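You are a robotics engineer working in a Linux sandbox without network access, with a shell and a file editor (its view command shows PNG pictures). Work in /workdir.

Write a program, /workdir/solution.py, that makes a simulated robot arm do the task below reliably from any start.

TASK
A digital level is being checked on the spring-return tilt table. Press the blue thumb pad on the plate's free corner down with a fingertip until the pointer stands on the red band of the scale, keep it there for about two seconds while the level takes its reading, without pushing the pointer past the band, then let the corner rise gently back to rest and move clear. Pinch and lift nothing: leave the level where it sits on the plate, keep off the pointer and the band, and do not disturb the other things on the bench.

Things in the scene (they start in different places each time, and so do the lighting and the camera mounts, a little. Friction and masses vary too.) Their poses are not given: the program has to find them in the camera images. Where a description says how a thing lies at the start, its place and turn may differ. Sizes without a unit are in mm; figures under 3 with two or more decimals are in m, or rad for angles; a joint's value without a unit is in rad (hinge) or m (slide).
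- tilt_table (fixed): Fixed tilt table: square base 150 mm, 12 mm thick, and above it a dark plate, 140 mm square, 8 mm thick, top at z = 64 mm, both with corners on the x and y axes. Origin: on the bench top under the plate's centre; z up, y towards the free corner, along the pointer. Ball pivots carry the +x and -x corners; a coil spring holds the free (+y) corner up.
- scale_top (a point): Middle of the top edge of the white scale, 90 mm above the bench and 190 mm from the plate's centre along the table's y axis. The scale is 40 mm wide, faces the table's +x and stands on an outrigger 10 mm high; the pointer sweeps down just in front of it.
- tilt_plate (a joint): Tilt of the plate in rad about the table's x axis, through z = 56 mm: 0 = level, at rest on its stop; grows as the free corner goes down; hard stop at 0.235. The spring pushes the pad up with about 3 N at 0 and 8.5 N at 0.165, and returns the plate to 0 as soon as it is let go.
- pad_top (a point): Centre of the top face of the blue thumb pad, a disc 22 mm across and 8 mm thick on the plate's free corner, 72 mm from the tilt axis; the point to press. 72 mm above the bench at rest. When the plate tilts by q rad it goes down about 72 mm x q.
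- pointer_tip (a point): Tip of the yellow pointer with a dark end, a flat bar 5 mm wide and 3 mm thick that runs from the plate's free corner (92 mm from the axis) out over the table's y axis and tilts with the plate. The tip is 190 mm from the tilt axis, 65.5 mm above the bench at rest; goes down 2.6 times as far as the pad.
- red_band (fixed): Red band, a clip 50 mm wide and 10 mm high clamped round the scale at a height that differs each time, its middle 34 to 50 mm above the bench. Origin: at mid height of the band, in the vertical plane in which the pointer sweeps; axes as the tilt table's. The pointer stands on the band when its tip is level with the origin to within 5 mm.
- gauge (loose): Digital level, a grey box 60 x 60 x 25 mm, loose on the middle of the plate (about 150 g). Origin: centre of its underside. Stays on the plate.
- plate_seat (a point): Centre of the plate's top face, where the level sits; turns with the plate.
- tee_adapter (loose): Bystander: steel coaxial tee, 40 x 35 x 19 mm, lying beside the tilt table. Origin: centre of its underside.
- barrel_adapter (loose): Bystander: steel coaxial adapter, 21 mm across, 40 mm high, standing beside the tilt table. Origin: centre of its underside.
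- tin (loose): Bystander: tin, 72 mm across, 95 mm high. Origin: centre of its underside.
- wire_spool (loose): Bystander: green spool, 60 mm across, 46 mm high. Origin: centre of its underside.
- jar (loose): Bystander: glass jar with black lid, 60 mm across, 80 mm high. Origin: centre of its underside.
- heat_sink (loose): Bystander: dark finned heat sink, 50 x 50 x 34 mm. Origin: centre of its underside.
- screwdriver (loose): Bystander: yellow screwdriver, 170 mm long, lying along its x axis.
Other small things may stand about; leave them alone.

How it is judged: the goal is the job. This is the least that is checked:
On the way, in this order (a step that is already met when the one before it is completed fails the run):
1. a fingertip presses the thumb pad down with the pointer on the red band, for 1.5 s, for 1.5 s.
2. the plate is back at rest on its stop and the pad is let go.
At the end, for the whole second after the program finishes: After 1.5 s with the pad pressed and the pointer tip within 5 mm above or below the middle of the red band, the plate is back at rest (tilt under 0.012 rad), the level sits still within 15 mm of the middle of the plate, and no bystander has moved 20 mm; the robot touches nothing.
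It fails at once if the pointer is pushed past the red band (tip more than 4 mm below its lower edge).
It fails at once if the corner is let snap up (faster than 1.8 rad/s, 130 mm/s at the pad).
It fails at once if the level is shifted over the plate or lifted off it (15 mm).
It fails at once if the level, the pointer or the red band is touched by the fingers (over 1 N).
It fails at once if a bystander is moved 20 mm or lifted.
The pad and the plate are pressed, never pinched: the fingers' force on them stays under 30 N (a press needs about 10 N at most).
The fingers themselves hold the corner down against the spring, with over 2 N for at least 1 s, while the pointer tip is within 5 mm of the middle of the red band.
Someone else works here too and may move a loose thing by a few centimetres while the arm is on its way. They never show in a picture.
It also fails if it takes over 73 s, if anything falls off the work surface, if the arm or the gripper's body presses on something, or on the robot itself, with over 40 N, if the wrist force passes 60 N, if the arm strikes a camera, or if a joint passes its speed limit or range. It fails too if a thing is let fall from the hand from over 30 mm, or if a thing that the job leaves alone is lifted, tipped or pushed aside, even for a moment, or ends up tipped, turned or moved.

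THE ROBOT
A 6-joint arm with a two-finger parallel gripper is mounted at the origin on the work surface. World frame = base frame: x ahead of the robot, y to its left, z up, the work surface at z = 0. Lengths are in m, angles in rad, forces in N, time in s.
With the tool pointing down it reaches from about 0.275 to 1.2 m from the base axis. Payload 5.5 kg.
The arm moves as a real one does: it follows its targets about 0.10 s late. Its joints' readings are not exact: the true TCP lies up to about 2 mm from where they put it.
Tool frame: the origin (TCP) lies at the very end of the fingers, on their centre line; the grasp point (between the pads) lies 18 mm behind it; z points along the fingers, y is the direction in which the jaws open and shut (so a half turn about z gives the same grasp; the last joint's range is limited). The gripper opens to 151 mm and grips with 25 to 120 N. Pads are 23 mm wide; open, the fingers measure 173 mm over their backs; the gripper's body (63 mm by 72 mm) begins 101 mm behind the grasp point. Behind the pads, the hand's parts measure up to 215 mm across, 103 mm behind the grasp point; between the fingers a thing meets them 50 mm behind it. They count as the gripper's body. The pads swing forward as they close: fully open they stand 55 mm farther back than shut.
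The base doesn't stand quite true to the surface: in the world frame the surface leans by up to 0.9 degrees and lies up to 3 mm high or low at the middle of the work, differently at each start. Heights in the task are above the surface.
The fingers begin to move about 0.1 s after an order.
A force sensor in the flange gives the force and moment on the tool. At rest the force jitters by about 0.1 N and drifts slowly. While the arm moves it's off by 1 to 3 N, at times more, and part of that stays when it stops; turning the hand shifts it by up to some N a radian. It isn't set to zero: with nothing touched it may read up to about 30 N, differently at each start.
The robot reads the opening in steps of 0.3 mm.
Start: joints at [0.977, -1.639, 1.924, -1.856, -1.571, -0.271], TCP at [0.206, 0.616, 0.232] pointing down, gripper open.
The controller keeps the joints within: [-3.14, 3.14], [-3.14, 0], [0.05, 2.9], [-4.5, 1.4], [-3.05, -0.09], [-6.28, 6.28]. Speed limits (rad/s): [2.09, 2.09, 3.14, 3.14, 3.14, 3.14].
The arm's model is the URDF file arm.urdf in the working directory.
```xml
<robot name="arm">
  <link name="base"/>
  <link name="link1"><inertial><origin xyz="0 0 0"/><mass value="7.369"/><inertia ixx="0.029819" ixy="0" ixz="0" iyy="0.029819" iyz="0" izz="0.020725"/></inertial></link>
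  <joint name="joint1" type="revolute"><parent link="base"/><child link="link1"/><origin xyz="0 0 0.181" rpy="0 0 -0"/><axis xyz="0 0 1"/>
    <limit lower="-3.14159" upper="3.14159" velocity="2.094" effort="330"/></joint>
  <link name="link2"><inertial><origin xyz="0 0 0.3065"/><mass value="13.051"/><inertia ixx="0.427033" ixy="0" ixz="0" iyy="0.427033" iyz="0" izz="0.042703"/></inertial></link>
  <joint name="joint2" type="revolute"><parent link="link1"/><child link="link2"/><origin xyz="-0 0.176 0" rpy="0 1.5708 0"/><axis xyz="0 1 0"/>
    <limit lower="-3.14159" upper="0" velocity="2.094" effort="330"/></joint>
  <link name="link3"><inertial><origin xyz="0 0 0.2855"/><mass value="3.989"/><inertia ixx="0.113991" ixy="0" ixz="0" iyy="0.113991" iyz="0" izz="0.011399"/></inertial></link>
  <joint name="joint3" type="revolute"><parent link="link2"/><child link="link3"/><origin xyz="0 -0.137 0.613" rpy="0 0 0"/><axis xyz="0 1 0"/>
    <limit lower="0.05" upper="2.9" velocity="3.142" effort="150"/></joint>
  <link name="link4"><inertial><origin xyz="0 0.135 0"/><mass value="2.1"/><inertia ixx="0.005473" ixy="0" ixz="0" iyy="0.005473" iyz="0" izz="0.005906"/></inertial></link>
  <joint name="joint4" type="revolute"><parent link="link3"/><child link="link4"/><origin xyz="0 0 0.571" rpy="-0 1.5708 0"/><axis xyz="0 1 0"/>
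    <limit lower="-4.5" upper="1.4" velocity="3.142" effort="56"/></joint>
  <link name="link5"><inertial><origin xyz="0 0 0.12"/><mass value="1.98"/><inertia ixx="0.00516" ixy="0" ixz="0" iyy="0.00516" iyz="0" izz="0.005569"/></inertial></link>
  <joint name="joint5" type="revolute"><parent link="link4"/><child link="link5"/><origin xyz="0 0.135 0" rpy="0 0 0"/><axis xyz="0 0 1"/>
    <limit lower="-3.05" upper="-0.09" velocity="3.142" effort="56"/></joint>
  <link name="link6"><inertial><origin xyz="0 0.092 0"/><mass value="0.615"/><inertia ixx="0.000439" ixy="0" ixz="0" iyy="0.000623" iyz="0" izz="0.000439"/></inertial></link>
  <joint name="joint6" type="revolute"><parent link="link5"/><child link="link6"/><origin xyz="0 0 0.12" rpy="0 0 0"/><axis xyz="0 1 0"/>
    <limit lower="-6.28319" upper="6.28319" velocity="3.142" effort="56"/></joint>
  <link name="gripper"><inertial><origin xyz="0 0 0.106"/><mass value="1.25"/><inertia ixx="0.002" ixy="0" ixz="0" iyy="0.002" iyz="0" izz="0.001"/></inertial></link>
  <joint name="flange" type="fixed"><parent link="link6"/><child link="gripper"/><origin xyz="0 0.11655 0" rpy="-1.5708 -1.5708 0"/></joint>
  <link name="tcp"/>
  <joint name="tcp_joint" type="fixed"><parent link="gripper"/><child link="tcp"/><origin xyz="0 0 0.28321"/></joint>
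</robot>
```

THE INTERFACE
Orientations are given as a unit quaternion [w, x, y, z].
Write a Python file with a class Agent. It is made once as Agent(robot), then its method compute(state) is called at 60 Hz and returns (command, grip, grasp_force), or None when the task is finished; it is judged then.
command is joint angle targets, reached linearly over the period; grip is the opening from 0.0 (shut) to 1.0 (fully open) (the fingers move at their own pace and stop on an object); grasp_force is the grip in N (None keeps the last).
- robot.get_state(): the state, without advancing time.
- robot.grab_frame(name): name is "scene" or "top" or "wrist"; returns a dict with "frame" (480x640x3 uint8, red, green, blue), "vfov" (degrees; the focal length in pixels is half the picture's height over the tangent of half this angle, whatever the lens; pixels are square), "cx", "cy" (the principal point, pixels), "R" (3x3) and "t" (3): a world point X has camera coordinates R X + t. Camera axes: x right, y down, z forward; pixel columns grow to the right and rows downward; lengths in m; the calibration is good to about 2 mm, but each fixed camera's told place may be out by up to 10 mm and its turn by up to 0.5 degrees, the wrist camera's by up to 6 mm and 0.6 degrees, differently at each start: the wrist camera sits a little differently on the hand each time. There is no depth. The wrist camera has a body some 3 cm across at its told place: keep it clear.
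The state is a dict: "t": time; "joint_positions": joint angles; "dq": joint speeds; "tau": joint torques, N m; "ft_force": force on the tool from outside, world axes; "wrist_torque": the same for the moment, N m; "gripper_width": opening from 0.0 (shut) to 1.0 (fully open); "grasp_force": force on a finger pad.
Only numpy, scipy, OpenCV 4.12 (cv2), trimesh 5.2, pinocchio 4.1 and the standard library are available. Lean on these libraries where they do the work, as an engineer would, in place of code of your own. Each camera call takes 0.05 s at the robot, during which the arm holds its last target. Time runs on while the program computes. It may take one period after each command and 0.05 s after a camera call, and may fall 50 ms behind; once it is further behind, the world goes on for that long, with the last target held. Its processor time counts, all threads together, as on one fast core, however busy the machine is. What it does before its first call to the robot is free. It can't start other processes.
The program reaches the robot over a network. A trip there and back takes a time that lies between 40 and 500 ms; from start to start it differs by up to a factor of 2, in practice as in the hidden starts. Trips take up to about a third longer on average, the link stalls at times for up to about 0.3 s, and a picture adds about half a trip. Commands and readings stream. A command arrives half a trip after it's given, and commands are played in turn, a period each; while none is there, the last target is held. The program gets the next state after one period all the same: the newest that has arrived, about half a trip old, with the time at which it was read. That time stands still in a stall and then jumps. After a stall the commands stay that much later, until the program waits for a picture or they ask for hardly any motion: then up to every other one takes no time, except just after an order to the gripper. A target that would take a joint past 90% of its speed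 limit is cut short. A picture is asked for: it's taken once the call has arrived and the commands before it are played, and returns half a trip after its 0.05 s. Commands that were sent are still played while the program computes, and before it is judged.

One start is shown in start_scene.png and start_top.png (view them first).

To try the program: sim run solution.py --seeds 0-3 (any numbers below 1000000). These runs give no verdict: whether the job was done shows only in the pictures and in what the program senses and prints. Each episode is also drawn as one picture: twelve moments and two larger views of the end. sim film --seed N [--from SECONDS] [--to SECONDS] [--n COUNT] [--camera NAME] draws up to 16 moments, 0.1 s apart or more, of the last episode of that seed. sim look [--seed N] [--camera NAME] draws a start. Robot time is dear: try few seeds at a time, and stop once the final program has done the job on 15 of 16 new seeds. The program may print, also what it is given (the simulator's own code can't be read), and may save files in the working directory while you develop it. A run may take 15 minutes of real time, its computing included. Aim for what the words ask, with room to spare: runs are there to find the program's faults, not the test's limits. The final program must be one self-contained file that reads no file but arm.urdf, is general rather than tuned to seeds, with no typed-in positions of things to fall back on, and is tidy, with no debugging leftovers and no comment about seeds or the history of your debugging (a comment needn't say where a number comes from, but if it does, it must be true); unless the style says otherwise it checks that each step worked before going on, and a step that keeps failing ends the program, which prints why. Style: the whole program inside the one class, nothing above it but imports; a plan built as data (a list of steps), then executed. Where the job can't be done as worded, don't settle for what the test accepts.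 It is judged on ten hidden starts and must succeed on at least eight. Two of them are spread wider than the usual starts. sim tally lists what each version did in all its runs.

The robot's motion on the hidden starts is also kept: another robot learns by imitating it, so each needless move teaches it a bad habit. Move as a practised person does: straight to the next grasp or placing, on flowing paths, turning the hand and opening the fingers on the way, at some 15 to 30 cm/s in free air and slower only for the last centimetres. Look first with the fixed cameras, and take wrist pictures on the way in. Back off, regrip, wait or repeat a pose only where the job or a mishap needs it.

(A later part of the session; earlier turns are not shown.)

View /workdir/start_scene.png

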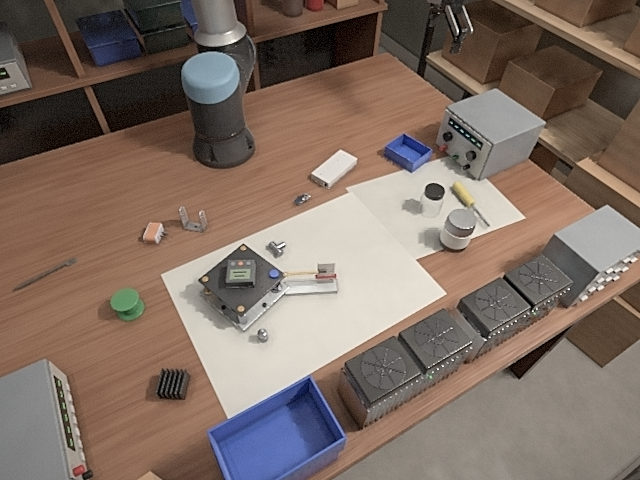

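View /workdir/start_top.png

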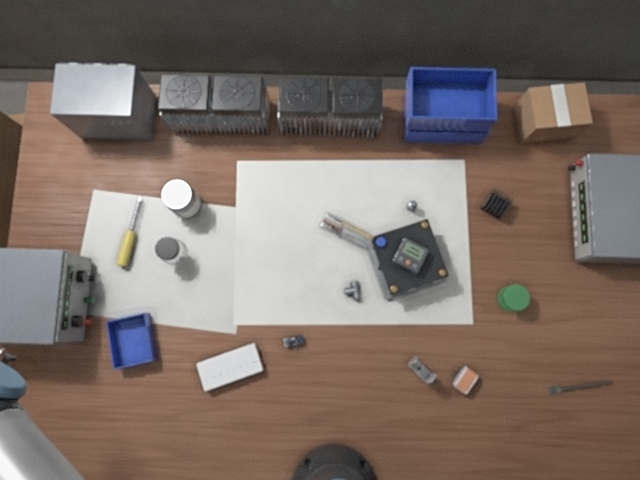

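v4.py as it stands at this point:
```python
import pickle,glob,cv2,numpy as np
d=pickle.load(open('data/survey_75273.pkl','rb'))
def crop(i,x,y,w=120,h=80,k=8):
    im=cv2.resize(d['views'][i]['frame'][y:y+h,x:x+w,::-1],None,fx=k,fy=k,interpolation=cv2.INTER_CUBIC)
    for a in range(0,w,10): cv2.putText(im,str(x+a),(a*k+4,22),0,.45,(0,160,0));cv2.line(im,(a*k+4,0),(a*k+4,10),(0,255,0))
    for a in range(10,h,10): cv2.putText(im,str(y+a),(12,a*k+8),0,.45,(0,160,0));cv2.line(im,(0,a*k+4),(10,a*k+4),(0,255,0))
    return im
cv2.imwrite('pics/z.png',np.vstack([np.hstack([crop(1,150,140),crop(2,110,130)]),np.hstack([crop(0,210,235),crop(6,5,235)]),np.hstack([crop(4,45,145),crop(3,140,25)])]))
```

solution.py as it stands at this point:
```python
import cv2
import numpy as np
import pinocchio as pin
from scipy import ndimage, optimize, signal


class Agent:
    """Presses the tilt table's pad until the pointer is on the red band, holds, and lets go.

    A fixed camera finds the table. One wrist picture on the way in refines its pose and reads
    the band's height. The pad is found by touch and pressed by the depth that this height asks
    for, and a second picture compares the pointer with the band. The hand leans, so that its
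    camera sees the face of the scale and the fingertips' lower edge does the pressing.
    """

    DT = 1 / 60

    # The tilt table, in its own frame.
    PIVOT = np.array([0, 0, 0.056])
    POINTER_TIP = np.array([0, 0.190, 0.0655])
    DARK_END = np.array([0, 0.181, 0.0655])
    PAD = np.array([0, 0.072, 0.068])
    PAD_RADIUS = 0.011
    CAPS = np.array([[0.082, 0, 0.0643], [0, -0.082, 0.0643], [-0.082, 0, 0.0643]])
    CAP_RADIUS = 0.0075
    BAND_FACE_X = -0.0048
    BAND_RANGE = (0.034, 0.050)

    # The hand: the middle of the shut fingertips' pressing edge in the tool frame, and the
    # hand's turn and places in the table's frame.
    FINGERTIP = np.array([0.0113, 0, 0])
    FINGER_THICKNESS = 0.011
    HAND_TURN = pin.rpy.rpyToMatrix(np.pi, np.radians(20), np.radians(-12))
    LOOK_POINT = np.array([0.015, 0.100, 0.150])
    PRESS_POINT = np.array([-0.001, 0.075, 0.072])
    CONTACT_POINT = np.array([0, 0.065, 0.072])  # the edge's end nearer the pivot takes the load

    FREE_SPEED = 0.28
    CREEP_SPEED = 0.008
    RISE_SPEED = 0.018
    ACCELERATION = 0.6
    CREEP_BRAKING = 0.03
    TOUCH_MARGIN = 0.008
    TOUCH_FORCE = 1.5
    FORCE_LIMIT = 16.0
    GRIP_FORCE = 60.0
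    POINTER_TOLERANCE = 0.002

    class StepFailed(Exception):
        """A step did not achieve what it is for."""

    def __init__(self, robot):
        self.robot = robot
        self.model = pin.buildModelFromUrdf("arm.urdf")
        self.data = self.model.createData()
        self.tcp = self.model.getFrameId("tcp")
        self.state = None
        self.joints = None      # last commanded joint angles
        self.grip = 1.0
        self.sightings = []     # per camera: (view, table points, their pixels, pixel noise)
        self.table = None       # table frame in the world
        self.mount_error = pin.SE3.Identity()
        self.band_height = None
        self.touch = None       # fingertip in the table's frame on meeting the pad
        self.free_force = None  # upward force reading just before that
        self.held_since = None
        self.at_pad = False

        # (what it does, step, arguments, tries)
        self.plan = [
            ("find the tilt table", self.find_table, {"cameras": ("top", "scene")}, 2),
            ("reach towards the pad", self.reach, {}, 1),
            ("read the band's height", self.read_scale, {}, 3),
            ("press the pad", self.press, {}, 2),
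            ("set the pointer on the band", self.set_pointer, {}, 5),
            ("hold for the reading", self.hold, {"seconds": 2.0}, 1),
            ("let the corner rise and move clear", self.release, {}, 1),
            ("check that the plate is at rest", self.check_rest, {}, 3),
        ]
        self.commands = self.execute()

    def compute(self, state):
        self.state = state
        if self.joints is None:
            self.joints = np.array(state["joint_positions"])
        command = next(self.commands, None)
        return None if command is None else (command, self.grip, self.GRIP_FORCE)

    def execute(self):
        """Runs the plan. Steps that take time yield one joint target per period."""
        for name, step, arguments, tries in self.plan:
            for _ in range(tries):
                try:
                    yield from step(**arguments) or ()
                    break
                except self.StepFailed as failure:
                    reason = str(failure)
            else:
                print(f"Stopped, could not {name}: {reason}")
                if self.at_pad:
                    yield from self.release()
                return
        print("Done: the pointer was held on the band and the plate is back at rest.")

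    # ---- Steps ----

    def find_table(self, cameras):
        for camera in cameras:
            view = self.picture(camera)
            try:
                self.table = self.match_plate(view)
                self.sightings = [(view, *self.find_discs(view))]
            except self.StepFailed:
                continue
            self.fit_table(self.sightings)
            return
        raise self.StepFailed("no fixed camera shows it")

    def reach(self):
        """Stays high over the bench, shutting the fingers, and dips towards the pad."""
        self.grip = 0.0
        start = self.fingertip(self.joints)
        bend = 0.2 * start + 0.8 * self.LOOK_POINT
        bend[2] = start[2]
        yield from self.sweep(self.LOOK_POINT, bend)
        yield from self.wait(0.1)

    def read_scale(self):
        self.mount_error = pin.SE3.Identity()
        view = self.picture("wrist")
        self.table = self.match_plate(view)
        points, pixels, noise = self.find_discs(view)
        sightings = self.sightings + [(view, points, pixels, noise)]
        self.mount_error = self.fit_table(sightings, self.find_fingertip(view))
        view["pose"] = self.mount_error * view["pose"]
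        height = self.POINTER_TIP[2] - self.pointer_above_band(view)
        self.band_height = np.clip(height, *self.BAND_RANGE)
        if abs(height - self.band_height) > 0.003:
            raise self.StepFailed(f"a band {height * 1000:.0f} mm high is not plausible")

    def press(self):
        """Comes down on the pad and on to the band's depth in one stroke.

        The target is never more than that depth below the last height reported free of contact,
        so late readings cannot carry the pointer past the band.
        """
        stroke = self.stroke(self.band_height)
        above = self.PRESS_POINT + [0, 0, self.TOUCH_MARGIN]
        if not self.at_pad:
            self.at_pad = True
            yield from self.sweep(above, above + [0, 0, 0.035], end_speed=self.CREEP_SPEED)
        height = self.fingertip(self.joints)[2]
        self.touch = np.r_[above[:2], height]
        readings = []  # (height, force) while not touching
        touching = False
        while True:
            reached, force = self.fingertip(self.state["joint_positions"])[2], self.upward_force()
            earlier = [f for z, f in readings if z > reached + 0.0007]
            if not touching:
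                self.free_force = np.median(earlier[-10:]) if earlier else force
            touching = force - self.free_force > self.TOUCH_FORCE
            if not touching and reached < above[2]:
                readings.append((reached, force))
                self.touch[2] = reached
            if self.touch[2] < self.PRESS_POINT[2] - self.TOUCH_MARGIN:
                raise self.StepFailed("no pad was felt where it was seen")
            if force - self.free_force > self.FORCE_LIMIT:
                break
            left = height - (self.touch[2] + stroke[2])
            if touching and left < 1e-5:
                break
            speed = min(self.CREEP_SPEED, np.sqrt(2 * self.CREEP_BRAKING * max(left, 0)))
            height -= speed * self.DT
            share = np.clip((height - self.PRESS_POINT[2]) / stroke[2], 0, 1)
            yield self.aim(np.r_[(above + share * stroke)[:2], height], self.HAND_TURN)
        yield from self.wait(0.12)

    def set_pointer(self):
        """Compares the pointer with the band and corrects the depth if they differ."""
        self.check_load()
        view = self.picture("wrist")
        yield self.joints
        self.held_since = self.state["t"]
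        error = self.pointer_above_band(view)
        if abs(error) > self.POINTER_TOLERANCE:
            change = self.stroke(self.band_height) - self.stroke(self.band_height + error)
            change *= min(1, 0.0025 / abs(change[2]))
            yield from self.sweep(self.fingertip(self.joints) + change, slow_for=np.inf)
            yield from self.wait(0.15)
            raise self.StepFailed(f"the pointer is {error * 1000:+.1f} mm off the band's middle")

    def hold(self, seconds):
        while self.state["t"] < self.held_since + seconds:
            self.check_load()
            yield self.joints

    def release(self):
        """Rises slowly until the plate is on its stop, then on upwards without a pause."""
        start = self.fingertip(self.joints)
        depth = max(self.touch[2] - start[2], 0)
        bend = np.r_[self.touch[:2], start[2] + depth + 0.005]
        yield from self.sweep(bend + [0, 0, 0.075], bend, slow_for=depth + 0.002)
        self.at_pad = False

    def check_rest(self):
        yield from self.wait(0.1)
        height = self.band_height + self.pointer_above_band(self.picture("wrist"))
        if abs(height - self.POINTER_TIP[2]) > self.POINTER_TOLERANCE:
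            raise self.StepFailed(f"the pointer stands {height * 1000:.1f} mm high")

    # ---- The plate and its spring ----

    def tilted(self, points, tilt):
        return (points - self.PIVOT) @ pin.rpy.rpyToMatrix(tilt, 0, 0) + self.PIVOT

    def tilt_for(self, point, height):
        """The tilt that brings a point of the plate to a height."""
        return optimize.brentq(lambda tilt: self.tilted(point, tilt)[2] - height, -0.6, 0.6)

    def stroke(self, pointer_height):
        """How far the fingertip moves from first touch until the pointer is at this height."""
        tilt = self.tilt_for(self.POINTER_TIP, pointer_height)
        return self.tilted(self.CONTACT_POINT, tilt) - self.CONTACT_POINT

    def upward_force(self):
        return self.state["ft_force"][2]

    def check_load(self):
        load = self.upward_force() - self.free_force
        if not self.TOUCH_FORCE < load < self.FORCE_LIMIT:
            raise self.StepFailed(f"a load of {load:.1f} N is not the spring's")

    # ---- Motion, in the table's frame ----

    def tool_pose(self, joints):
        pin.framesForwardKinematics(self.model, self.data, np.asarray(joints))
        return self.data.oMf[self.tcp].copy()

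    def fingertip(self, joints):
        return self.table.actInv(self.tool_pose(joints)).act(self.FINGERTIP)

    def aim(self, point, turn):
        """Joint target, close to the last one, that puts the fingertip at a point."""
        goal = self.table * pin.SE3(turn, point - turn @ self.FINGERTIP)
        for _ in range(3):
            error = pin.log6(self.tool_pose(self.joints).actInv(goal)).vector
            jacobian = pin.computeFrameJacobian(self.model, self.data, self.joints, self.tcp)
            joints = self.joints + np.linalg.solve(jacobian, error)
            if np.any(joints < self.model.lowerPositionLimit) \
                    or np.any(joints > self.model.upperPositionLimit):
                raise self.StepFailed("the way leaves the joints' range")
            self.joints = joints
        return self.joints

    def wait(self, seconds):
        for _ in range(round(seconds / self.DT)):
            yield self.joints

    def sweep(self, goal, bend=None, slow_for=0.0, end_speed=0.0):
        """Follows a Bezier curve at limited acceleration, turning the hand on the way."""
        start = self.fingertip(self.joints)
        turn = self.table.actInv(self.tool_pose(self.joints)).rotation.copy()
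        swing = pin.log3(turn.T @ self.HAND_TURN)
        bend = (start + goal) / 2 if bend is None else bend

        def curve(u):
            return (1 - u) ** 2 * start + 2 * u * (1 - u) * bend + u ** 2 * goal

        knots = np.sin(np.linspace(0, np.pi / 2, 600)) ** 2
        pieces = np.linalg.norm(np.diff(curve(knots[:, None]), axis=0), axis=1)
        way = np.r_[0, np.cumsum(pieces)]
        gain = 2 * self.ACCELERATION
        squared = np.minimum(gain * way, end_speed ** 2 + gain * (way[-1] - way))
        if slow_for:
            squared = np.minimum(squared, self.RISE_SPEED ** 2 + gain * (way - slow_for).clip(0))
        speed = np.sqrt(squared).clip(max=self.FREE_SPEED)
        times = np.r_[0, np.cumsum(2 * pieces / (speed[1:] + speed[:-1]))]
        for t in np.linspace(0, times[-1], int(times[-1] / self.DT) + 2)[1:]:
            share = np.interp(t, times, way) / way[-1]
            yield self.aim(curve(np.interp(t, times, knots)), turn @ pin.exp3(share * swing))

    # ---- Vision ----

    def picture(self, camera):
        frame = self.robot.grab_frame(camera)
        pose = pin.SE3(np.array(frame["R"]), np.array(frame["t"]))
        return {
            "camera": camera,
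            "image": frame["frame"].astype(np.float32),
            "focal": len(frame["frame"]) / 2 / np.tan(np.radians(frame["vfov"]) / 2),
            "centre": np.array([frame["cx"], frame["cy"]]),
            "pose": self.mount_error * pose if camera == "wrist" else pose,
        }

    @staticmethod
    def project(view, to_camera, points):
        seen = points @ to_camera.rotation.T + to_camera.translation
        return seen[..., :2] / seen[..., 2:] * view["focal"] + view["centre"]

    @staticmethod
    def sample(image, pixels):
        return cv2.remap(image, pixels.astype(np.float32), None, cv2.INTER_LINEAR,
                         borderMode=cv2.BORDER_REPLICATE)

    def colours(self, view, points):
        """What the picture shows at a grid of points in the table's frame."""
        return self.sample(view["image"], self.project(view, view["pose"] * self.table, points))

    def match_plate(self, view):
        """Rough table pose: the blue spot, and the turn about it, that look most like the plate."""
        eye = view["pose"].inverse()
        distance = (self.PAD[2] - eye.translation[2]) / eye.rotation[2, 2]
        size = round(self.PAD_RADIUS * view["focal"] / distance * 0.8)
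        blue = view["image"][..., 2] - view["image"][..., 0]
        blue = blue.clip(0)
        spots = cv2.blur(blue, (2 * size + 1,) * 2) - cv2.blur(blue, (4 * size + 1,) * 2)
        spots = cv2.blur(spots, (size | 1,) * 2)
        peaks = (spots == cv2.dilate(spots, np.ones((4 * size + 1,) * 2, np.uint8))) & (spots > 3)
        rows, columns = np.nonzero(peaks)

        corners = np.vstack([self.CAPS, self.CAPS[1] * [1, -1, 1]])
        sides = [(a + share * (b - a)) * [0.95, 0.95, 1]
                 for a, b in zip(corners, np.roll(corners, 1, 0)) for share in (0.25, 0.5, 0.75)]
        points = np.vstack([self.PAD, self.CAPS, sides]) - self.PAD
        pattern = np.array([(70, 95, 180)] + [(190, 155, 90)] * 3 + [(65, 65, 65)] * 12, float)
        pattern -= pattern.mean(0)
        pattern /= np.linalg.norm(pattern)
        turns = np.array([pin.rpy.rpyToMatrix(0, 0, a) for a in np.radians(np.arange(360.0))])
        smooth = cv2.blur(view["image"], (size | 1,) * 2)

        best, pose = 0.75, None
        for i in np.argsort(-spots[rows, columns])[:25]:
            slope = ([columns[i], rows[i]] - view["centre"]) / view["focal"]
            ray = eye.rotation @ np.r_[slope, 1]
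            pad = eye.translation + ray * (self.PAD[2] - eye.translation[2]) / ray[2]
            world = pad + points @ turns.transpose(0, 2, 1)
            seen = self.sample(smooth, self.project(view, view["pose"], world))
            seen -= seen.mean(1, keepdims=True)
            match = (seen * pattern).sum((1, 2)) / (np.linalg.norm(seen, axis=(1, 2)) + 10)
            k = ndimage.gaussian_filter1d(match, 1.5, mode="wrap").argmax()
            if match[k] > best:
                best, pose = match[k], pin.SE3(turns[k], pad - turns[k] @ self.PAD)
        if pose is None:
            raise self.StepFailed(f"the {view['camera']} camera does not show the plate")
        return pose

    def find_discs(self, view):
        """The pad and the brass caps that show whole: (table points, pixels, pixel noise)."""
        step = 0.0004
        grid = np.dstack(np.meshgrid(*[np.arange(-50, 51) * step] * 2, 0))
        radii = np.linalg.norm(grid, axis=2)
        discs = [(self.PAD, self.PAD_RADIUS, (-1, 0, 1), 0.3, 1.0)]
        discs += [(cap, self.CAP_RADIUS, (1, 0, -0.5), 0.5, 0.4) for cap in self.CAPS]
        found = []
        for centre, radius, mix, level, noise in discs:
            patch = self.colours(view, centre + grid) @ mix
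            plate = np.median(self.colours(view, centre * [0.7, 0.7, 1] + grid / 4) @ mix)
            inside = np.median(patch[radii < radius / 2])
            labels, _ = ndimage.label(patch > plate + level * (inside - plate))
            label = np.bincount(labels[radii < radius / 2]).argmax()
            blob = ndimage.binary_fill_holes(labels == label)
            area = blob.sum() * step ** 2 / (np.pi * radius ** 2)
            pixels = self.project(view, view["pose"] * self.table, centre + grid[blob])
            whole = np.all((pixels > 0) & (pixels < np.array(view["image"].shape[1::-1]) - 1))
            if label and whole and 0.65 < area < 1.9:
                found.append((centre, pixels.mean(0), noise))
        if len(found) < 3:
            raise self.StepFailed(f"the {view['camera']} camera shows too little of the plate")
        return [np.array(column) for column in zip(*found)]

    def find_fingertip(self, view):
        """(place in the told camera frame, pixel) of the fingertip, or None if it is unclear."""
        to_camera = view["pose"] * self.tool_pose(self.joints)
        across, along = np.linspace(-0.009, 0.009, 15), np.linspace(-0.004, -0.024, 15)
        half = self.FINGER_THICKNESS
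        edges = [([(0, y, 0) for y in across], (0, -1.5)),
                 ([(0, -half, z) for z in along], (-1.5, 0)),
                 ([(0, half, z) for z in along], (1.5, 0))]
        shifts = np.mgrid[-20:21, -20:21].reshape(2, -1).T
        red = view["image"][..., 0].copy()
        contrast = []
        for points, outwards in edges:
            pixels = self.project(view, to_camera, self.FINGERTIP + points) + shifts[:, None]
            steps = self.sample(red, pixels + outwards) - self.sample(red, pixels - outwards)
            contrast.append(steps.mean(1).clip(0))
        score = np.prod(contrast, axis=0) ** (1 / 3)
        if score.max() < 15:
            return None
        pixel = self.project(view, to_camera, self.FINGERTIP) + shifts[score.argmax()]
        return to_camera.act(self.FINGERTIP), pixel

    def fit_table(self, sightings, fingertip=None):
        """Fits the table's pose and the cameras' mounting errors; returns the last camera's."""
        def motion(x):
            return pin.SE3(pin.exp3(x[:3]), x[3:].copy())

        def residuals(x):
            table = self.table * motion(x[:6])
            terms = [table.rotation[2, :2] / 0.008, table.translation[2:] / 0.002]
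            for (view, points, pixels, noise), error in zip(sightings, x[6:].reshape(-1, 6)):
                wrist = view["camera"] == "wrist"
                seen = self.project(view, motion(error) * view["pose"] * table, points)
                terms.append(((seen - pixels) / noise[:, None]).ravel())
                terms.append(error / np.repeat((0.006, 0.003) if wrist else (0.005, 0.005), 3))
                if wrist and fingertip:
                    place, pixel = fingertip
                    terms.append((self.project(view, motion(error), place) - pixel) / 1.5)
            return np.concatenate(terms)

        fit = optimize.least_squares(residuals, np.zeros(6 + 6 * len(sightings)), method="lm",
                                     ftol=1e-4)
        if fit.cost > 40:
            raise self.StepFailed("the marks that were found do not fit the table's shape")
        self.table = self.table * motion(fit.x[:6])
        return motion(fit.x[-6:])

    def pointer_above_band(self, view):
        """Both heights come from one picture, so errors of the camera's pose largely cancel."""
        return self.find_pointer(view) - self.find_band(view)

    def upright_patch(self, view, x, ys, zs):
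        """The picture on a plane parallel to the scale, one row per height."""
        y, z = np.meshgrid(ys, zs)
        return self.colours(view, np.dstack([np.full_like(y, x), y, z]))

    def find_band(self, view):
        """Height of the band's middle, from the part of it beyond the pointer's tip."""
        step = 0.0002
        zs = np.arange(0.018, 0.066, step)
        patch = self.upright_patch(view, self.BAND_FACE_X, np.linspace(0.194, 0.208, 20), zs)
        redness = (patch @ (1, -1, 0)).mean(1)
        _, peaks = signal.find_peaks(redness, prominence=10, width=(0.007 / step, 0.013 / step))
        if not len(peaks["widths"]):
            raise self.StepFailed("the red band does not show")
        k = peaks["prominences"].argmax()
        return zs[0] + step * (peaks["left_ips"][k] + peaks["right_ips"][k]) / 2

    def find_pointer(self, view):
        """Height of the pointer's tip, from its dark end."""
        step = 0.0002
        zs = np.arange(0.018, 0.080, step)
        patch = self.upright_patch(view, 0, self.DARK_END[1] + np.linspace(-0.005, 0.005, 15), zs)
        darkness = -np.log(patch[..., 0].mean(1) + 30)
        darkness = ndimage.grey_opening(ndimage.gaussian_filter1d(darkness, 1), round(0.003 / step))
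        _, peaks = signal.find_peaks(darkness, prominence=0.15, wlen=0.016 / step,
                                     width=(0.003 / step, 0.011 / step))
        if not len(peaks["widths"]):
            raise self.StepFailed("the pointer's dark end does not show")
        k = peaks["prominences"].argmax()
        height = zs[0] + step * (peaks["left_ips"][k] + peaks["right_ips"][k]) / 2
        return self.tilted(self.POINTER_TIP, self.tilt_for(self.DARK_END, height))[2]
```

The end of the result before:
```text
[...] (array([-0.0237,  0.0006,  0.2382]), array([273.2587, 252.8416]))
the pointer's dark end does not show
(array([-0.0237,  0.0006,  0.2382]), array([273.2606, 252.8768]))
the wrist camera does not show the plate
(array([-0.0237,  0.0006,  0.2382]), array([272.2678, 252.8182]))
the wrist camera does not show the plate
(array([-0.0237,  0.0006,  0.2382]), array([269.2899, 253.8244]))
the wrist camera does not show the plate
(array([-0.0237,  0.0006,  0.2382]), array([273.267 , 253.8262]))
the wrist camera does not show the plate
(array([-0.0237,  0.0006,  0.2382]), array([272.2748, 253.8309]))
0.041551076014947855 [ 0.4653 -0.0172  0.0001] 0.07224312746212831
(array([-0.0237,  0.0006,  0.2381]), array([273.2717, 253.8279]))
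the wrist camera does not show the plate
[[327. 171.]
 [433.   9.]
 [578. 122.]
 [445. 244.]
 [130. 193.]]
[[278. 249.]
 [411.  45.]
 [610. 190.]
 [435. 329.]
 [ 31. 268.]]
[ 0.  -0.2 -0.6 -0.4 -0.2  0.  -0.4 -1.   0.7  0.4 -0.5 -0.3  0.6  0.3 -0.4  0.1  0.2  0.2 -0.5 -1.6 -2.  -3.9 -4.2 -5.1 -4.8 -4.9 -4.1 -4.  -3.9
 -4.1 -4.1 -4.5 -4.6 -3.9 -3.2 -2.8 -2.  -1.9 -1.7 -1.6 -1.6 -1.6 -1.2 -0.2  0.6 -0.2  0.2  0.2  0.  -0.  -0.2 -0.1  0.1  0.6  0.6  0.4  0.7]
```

```bash
cd /workdir; sed -i 's/LOOK_POINT = np.array(\[0.015, 0.100, 0.150\])/LOOK_POINT = np.array([0.055, 0.108, 0.160])/' solution.py
cat > harness.txt <<'E'


import pickle
Base=Agent
class Tap:
    def __init__(s,r,a): s.r=r;s.a=a
    def grab_frame(s,n):
        f=s.r.grab_frame(n);s.a.frames.append((n,f,s.a.joints.copy(),s.a.state['t']));return f
class Agent(Base):
    def __init__(s,r):
        s.frames=[];s.log=[];s.notes=[];Base.__init__(s,Tap(r,s))
    def pointer_above_band(s,v):
        p,b=s.find_pointer(v),s.find_band(v);s.notes.append('p%.1f/b%.1f'%(p*1e3,b*1e3));return p-b
    def find_fingertip(s,v):
        f=Base.find_fingertip(s,v);s.tip=f;s.notes.append('tip %s'%(None if f is None else f[1].round()));return f
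    def compute(s,st):
        c=Base.compute(s,st);s.log.append((st,None if c is None else c[0].copy()))
        if c is None:
            k=int(abs(s.frames[0][1]['t'][0])*1e8)%100000
            print(k,' '.join(s.notes),'touch',None if s.touch is None else round(s.touch[2]*1e3,1),'pics',len(s.frames))
            pickle.dump(dict(frames=s.frames,log=s.log,table=None if s.table is None else s.table.homogeneous,mount=s.mount_error.homogeneous,band=s.band_height,touch=s.touch,free=s.free_force,tip=getattr(s,'tip',None)),open('data/run_%d.pkl'%k,'wb'))
        return c
E
cat > dev.sh <<'E'
cat solution.py harness.txt > dev.py; sim run dev.py --seeds $1 | grep -v -e printed: -e drawn | sed 's/(forces.*limit)//'
E
sh dev.sh 0-2
cat > rep.py <<'E'
import pickle,glob,os,sys,cv2,numpy as np,pinocchio as pin
from solution import Agent
fs=sorted(glob.glob('data/run_*'),key=os.path.getmtime)[-int(sys.argv[1]):] if len(sys.argv[1])<3 else ['data/run_%s.pkl'%k for k in sys.argv[1:]]
rows=[]
for f in fs:
    d=pickle.load(open(f,'rb'));a=Agent(None);a.table=pin.SE3(d['table'])
    W=[x[1]['frame'][:,:,::-1].copy() for x in d['frames'] if x[0]=='wrist'];W=(W+W)[:2]
    cv2.putText(W[0],f,(5,20),0,.6,(0,0,255))
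    P=np.full((480,640,3),255,np.uint8);L=d['log'][:-1];t=np.array([s['t'] for s,_ in L]);x=(t-t[-1]+10)*64
    z=np.array([a.fingertip(s['joint_positions'])[2] for s,_ in L])*1e3;zc=np.array([a.fingertip(c)[2] for _,c in L])*1e3
    F=np.array([s['ft_force'] for s,_ in L]);F-=F[-1]
    for k in range(0,640,64):cv2.line(P,(k,0),(k,480),(225,)*3)
    for k in range(0,480,30):cv2.line(P,(0,k),(640,k),(225,)*3)
    for y,c in[(390-F[:,0]*30,(200,200,0)),(390-F[:,1]*30,(0,200,200)),(390-F[:,2]*30,(0,0,255)),(210-(z-72)*15,(255,0,0)),(210-(zc-72)*15,(0,150,0))]:
        cv2.polylines(P,[np.c_[x,y].astype(np.int32)],False,c)
    rows.append(np.hstack(W+[P]))
cv2.imwrite('pics/rep.png',np.vstack(rows))
E
python3 rep.py 3
```

View /workdir/pics/rep.png

```text
seed 0: ran (12.79 s)
  peaks : {'wrist_N': 6.89, 'joint_speed': 0.29}
    Done: the pointer was held on the band and the plate is back at rest.
    75273 tip [272. 252.] p65.9/b43.9 p48.3/b45.4 p45.7/b45.2 p66.9/b45.0 touch 73.1 pics 5
seed 1: ran (12.83 s)
  peaks : {'wrist_N': 6.46, 'joint_speed': 0.24}
    Done: the pointer was held on the band and the plate is back at rest.
    43026 tip [261. 251.] p64.4/b46.1 p49.9/b46.9 p47.3/b46.7 p65.4/b46.9 touch 70.9 pics 5
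seed 2: ran (13.73 s)
  peaks : {'wrist_N': 8.28, 'joint_speed': 0.28}
    Done: the pointer was held on the band and the plate is back at rest.
    83166 tip [273. 253.] p64.8/b36.7 p40.8/b36.9 p37.1/b36.6 p65.2/b37.6 touch 70.9 pics 5
3 run
```

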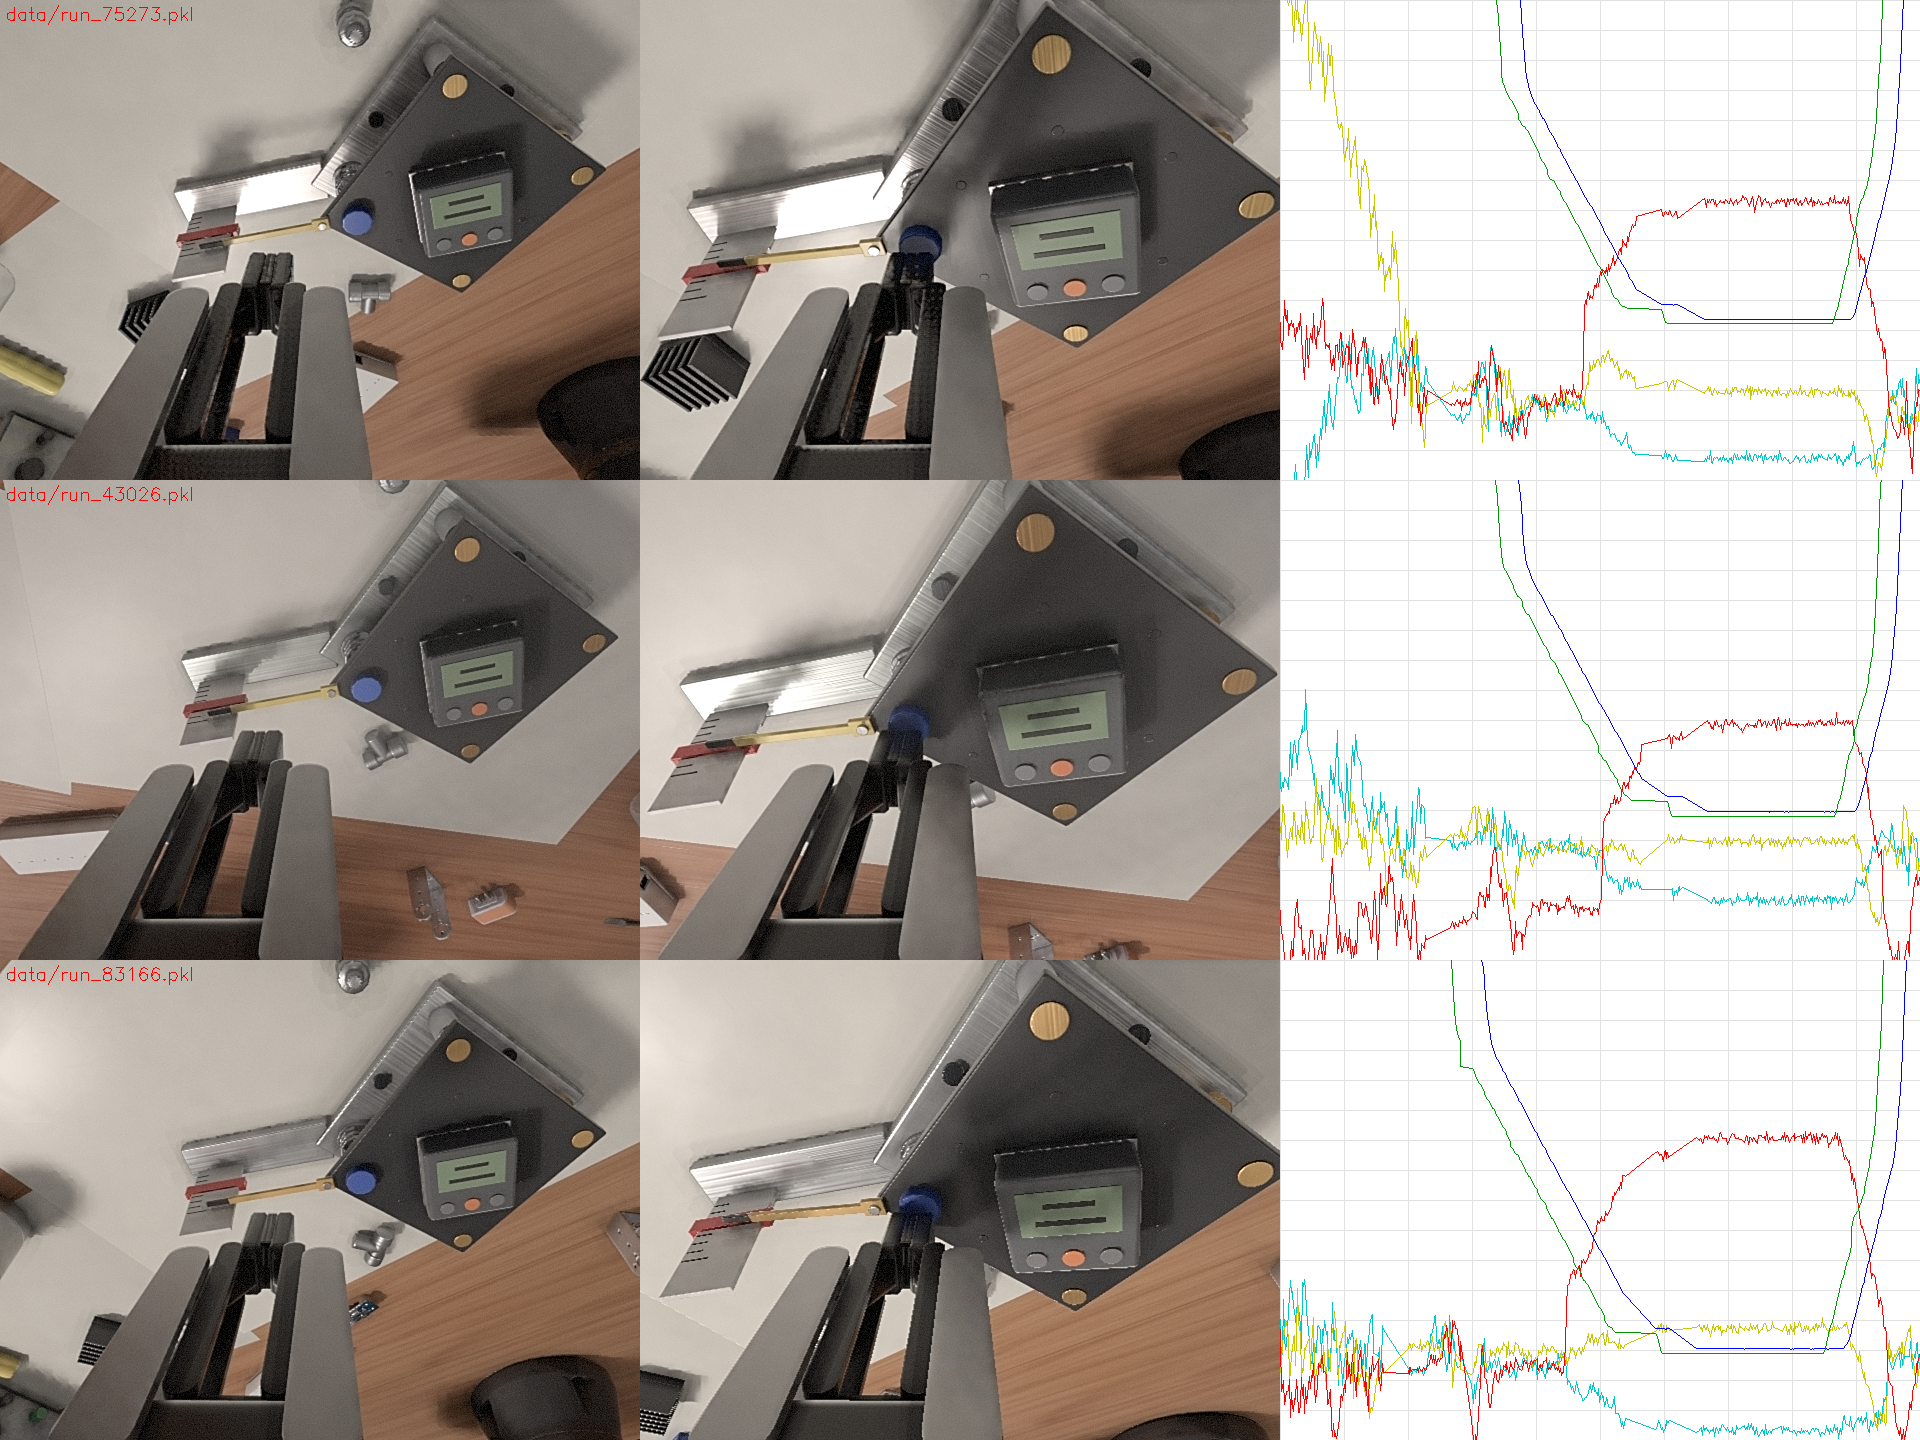

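```bash
cd /workdir; python3 - <<'E'
s=open('solution.py').read()
def rep(a,b):
    global s
    assert s.count(a)==1,a
    s=s.replace(a,b)
rep("""    BAND_RANGE = (0.034, 0.050)
""","""    BAND_RANGE = (0.034, 0.050)
    SPRING_PRELOAD = 3.0
    SPRING_RATE = 33.3  # N at the pad per rad
""")
rep("[-0.001, 0.075, 0.072]","[0.002, 0.074, 0.072]")
rep("""takes the load
""","""takes the load
    GIVE = 0.00014  # m that the arm and fingers yield per N
""")
rep("""        return self.tilted(self.CONTACT_POINT, tilt) - self.CONTACT_POINT
""","""        give = self.GIVE * (self.SPRING_PRELOAD + self.SPRING_RATE * tilt)
        return self.tilted(self.CONTACT_POINT, tilt) - self.CONTACT_POINT - [0, 0, give]
""")
rep("How far the fingertip moves from first touch until the pointer is at this height.","The fingertip's travel from first touch that brings the pointer to this height.")
rep("self.press, {}, 2","self.press, {}, 1")
rep("self.set_pointer, {}, 5","self.set_pointer, {}, 7")
rep("""        if not self.at_pad:
            self.at_pad = True
            yield from self.sweep(above, above + [0, 0, 0.035], end_speed=self.CREEP_SPEED)
        height = self.fingertip(self.joints)[2]
        self.touch = np.r_[above[:2], height]
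""","""        yield from self.sweep(above, above + [0, 0, 0.035], end_speed=self.CREEP_SPEED)
        self.at_pad = True
        self.touch = above.copy()
        height = above[2]
""")
rep("reached < above[2]:","reached < above[2] - 0.0005:")
rep("""self.FORCE_LIMIT:
                break
""","""self.FORCE_LIMIT:
                raise self.StepFailed("the fingertip met something that does not yield")
""")
rep("""        self.check_load()
        view = self.picture("wrist")
""","""        view = self.picture("wrist")
""")
rep("""        speed = np.sqrt(squared).clip(max=self.FREE_SPEED)
""","""        speed = np.sqrt(squared).clip(max=self.FREE_SPEED)
        if end_speed:  # easing in lets the force reading settle
            speed = np.minimum(speed, end_speed + (way[-1] - way) / 0.12)
""")
open('solution.py','w').write(s)
E
sh dev.sh 3-8
cat > zoom.py <<'E'
import pickle,glob,os,sys,cv2,numpy as np
fs=sorted(glob.glob('data/run_*'),key=os.path.getmtime)[-int(sys.argv[1]):]
rows=[]
for f in fs:
    d=pickle.load(open(f,'rb'));W=[x[1]['frame'][:,:,::-1] for x in d['frames'] if x[0]=='wrist']
    k=4 if len(fs)<7 else 2
    im=cv2.resize(np.hstack([W[0][195:285,160:300],W[max(len(W)-2,0)][210:300,0:340]]),None,fx=k,fy=k,interpolation=cv2.INTER_CUBIC);cv2.putText(im,f[9:-4],(5,20),0,.6,(0,0,255));rows.append(im)
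if k==2: rows=[np.hstack((rows+rows)[i:i+2]) for i in range(0,len(rows),2)]
cv2.imwrite('pics/z.png',np.vstack(rows))
E
python3 zoom.py 6
```

View /workdir/pics/z.png

```text
seed 3: ran (13.6 s)
  peaks : {'wrist_N': 8.29, 'joint_speed': 0.28}
    Done: the pointer was held on the band and the plate is back at rest.
    82900 tip [270. 246.] p65.6/b41.9 p41.3/b41.2 p66.5/b42.3 touch 68.8 pics 4
seed 4: ran (11.99 s)
  peaks : {'wrist_N': 6.57, 'joint_speed': 0.27}
    Done: the pointer was held on the band and the plate is back at rest.
    46105 tip [271. 241.] p64.2/b45.4 p46.5/b45.4 p64.8/b46.1 touch 74.6 pics 4
seed 5: ran (14.74 s)
  peaks : {'wrist_N': 7.87, 'joint_speed': 0.26}
    Stopped, could not check that the plate is at rest: the pointer stands 54.5 mm high
    73831 tip [274. 236.] p65.0/b40.1 p40.0/b39.1 p53.7/b40.5 p53.7/b39.9 p53.7/b39.9 touch 70.7 pics 6
seed 6: ran (6.92 s)
  peaks : {'wrist_N': 4.17, 'joint_speed': 0.26}
    Stopped, could not read the band's height: the wrist camera does not show the plate
    74799  touch None pics 4
seed 7: ran (13.45 s)
  peaks : {'wrist_N': 8.94, 'joint_speed': 0.28}
    Done: the pointer was held on the band and the plate is back at rest.
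    51276 tip [267. 248.] p65.7/b34.4 p34.3/b34.3 p66.5/b35.1 touch 72.5 pics 4
seed 8: ran (6.54 s)
  peaks : {'wrist_N': 4.32, 'joint_speed': 0.26}
    Stopped, could not read the band's height: the wrist camera does not show the plate
    61298  touch None pics 4
6 run
```

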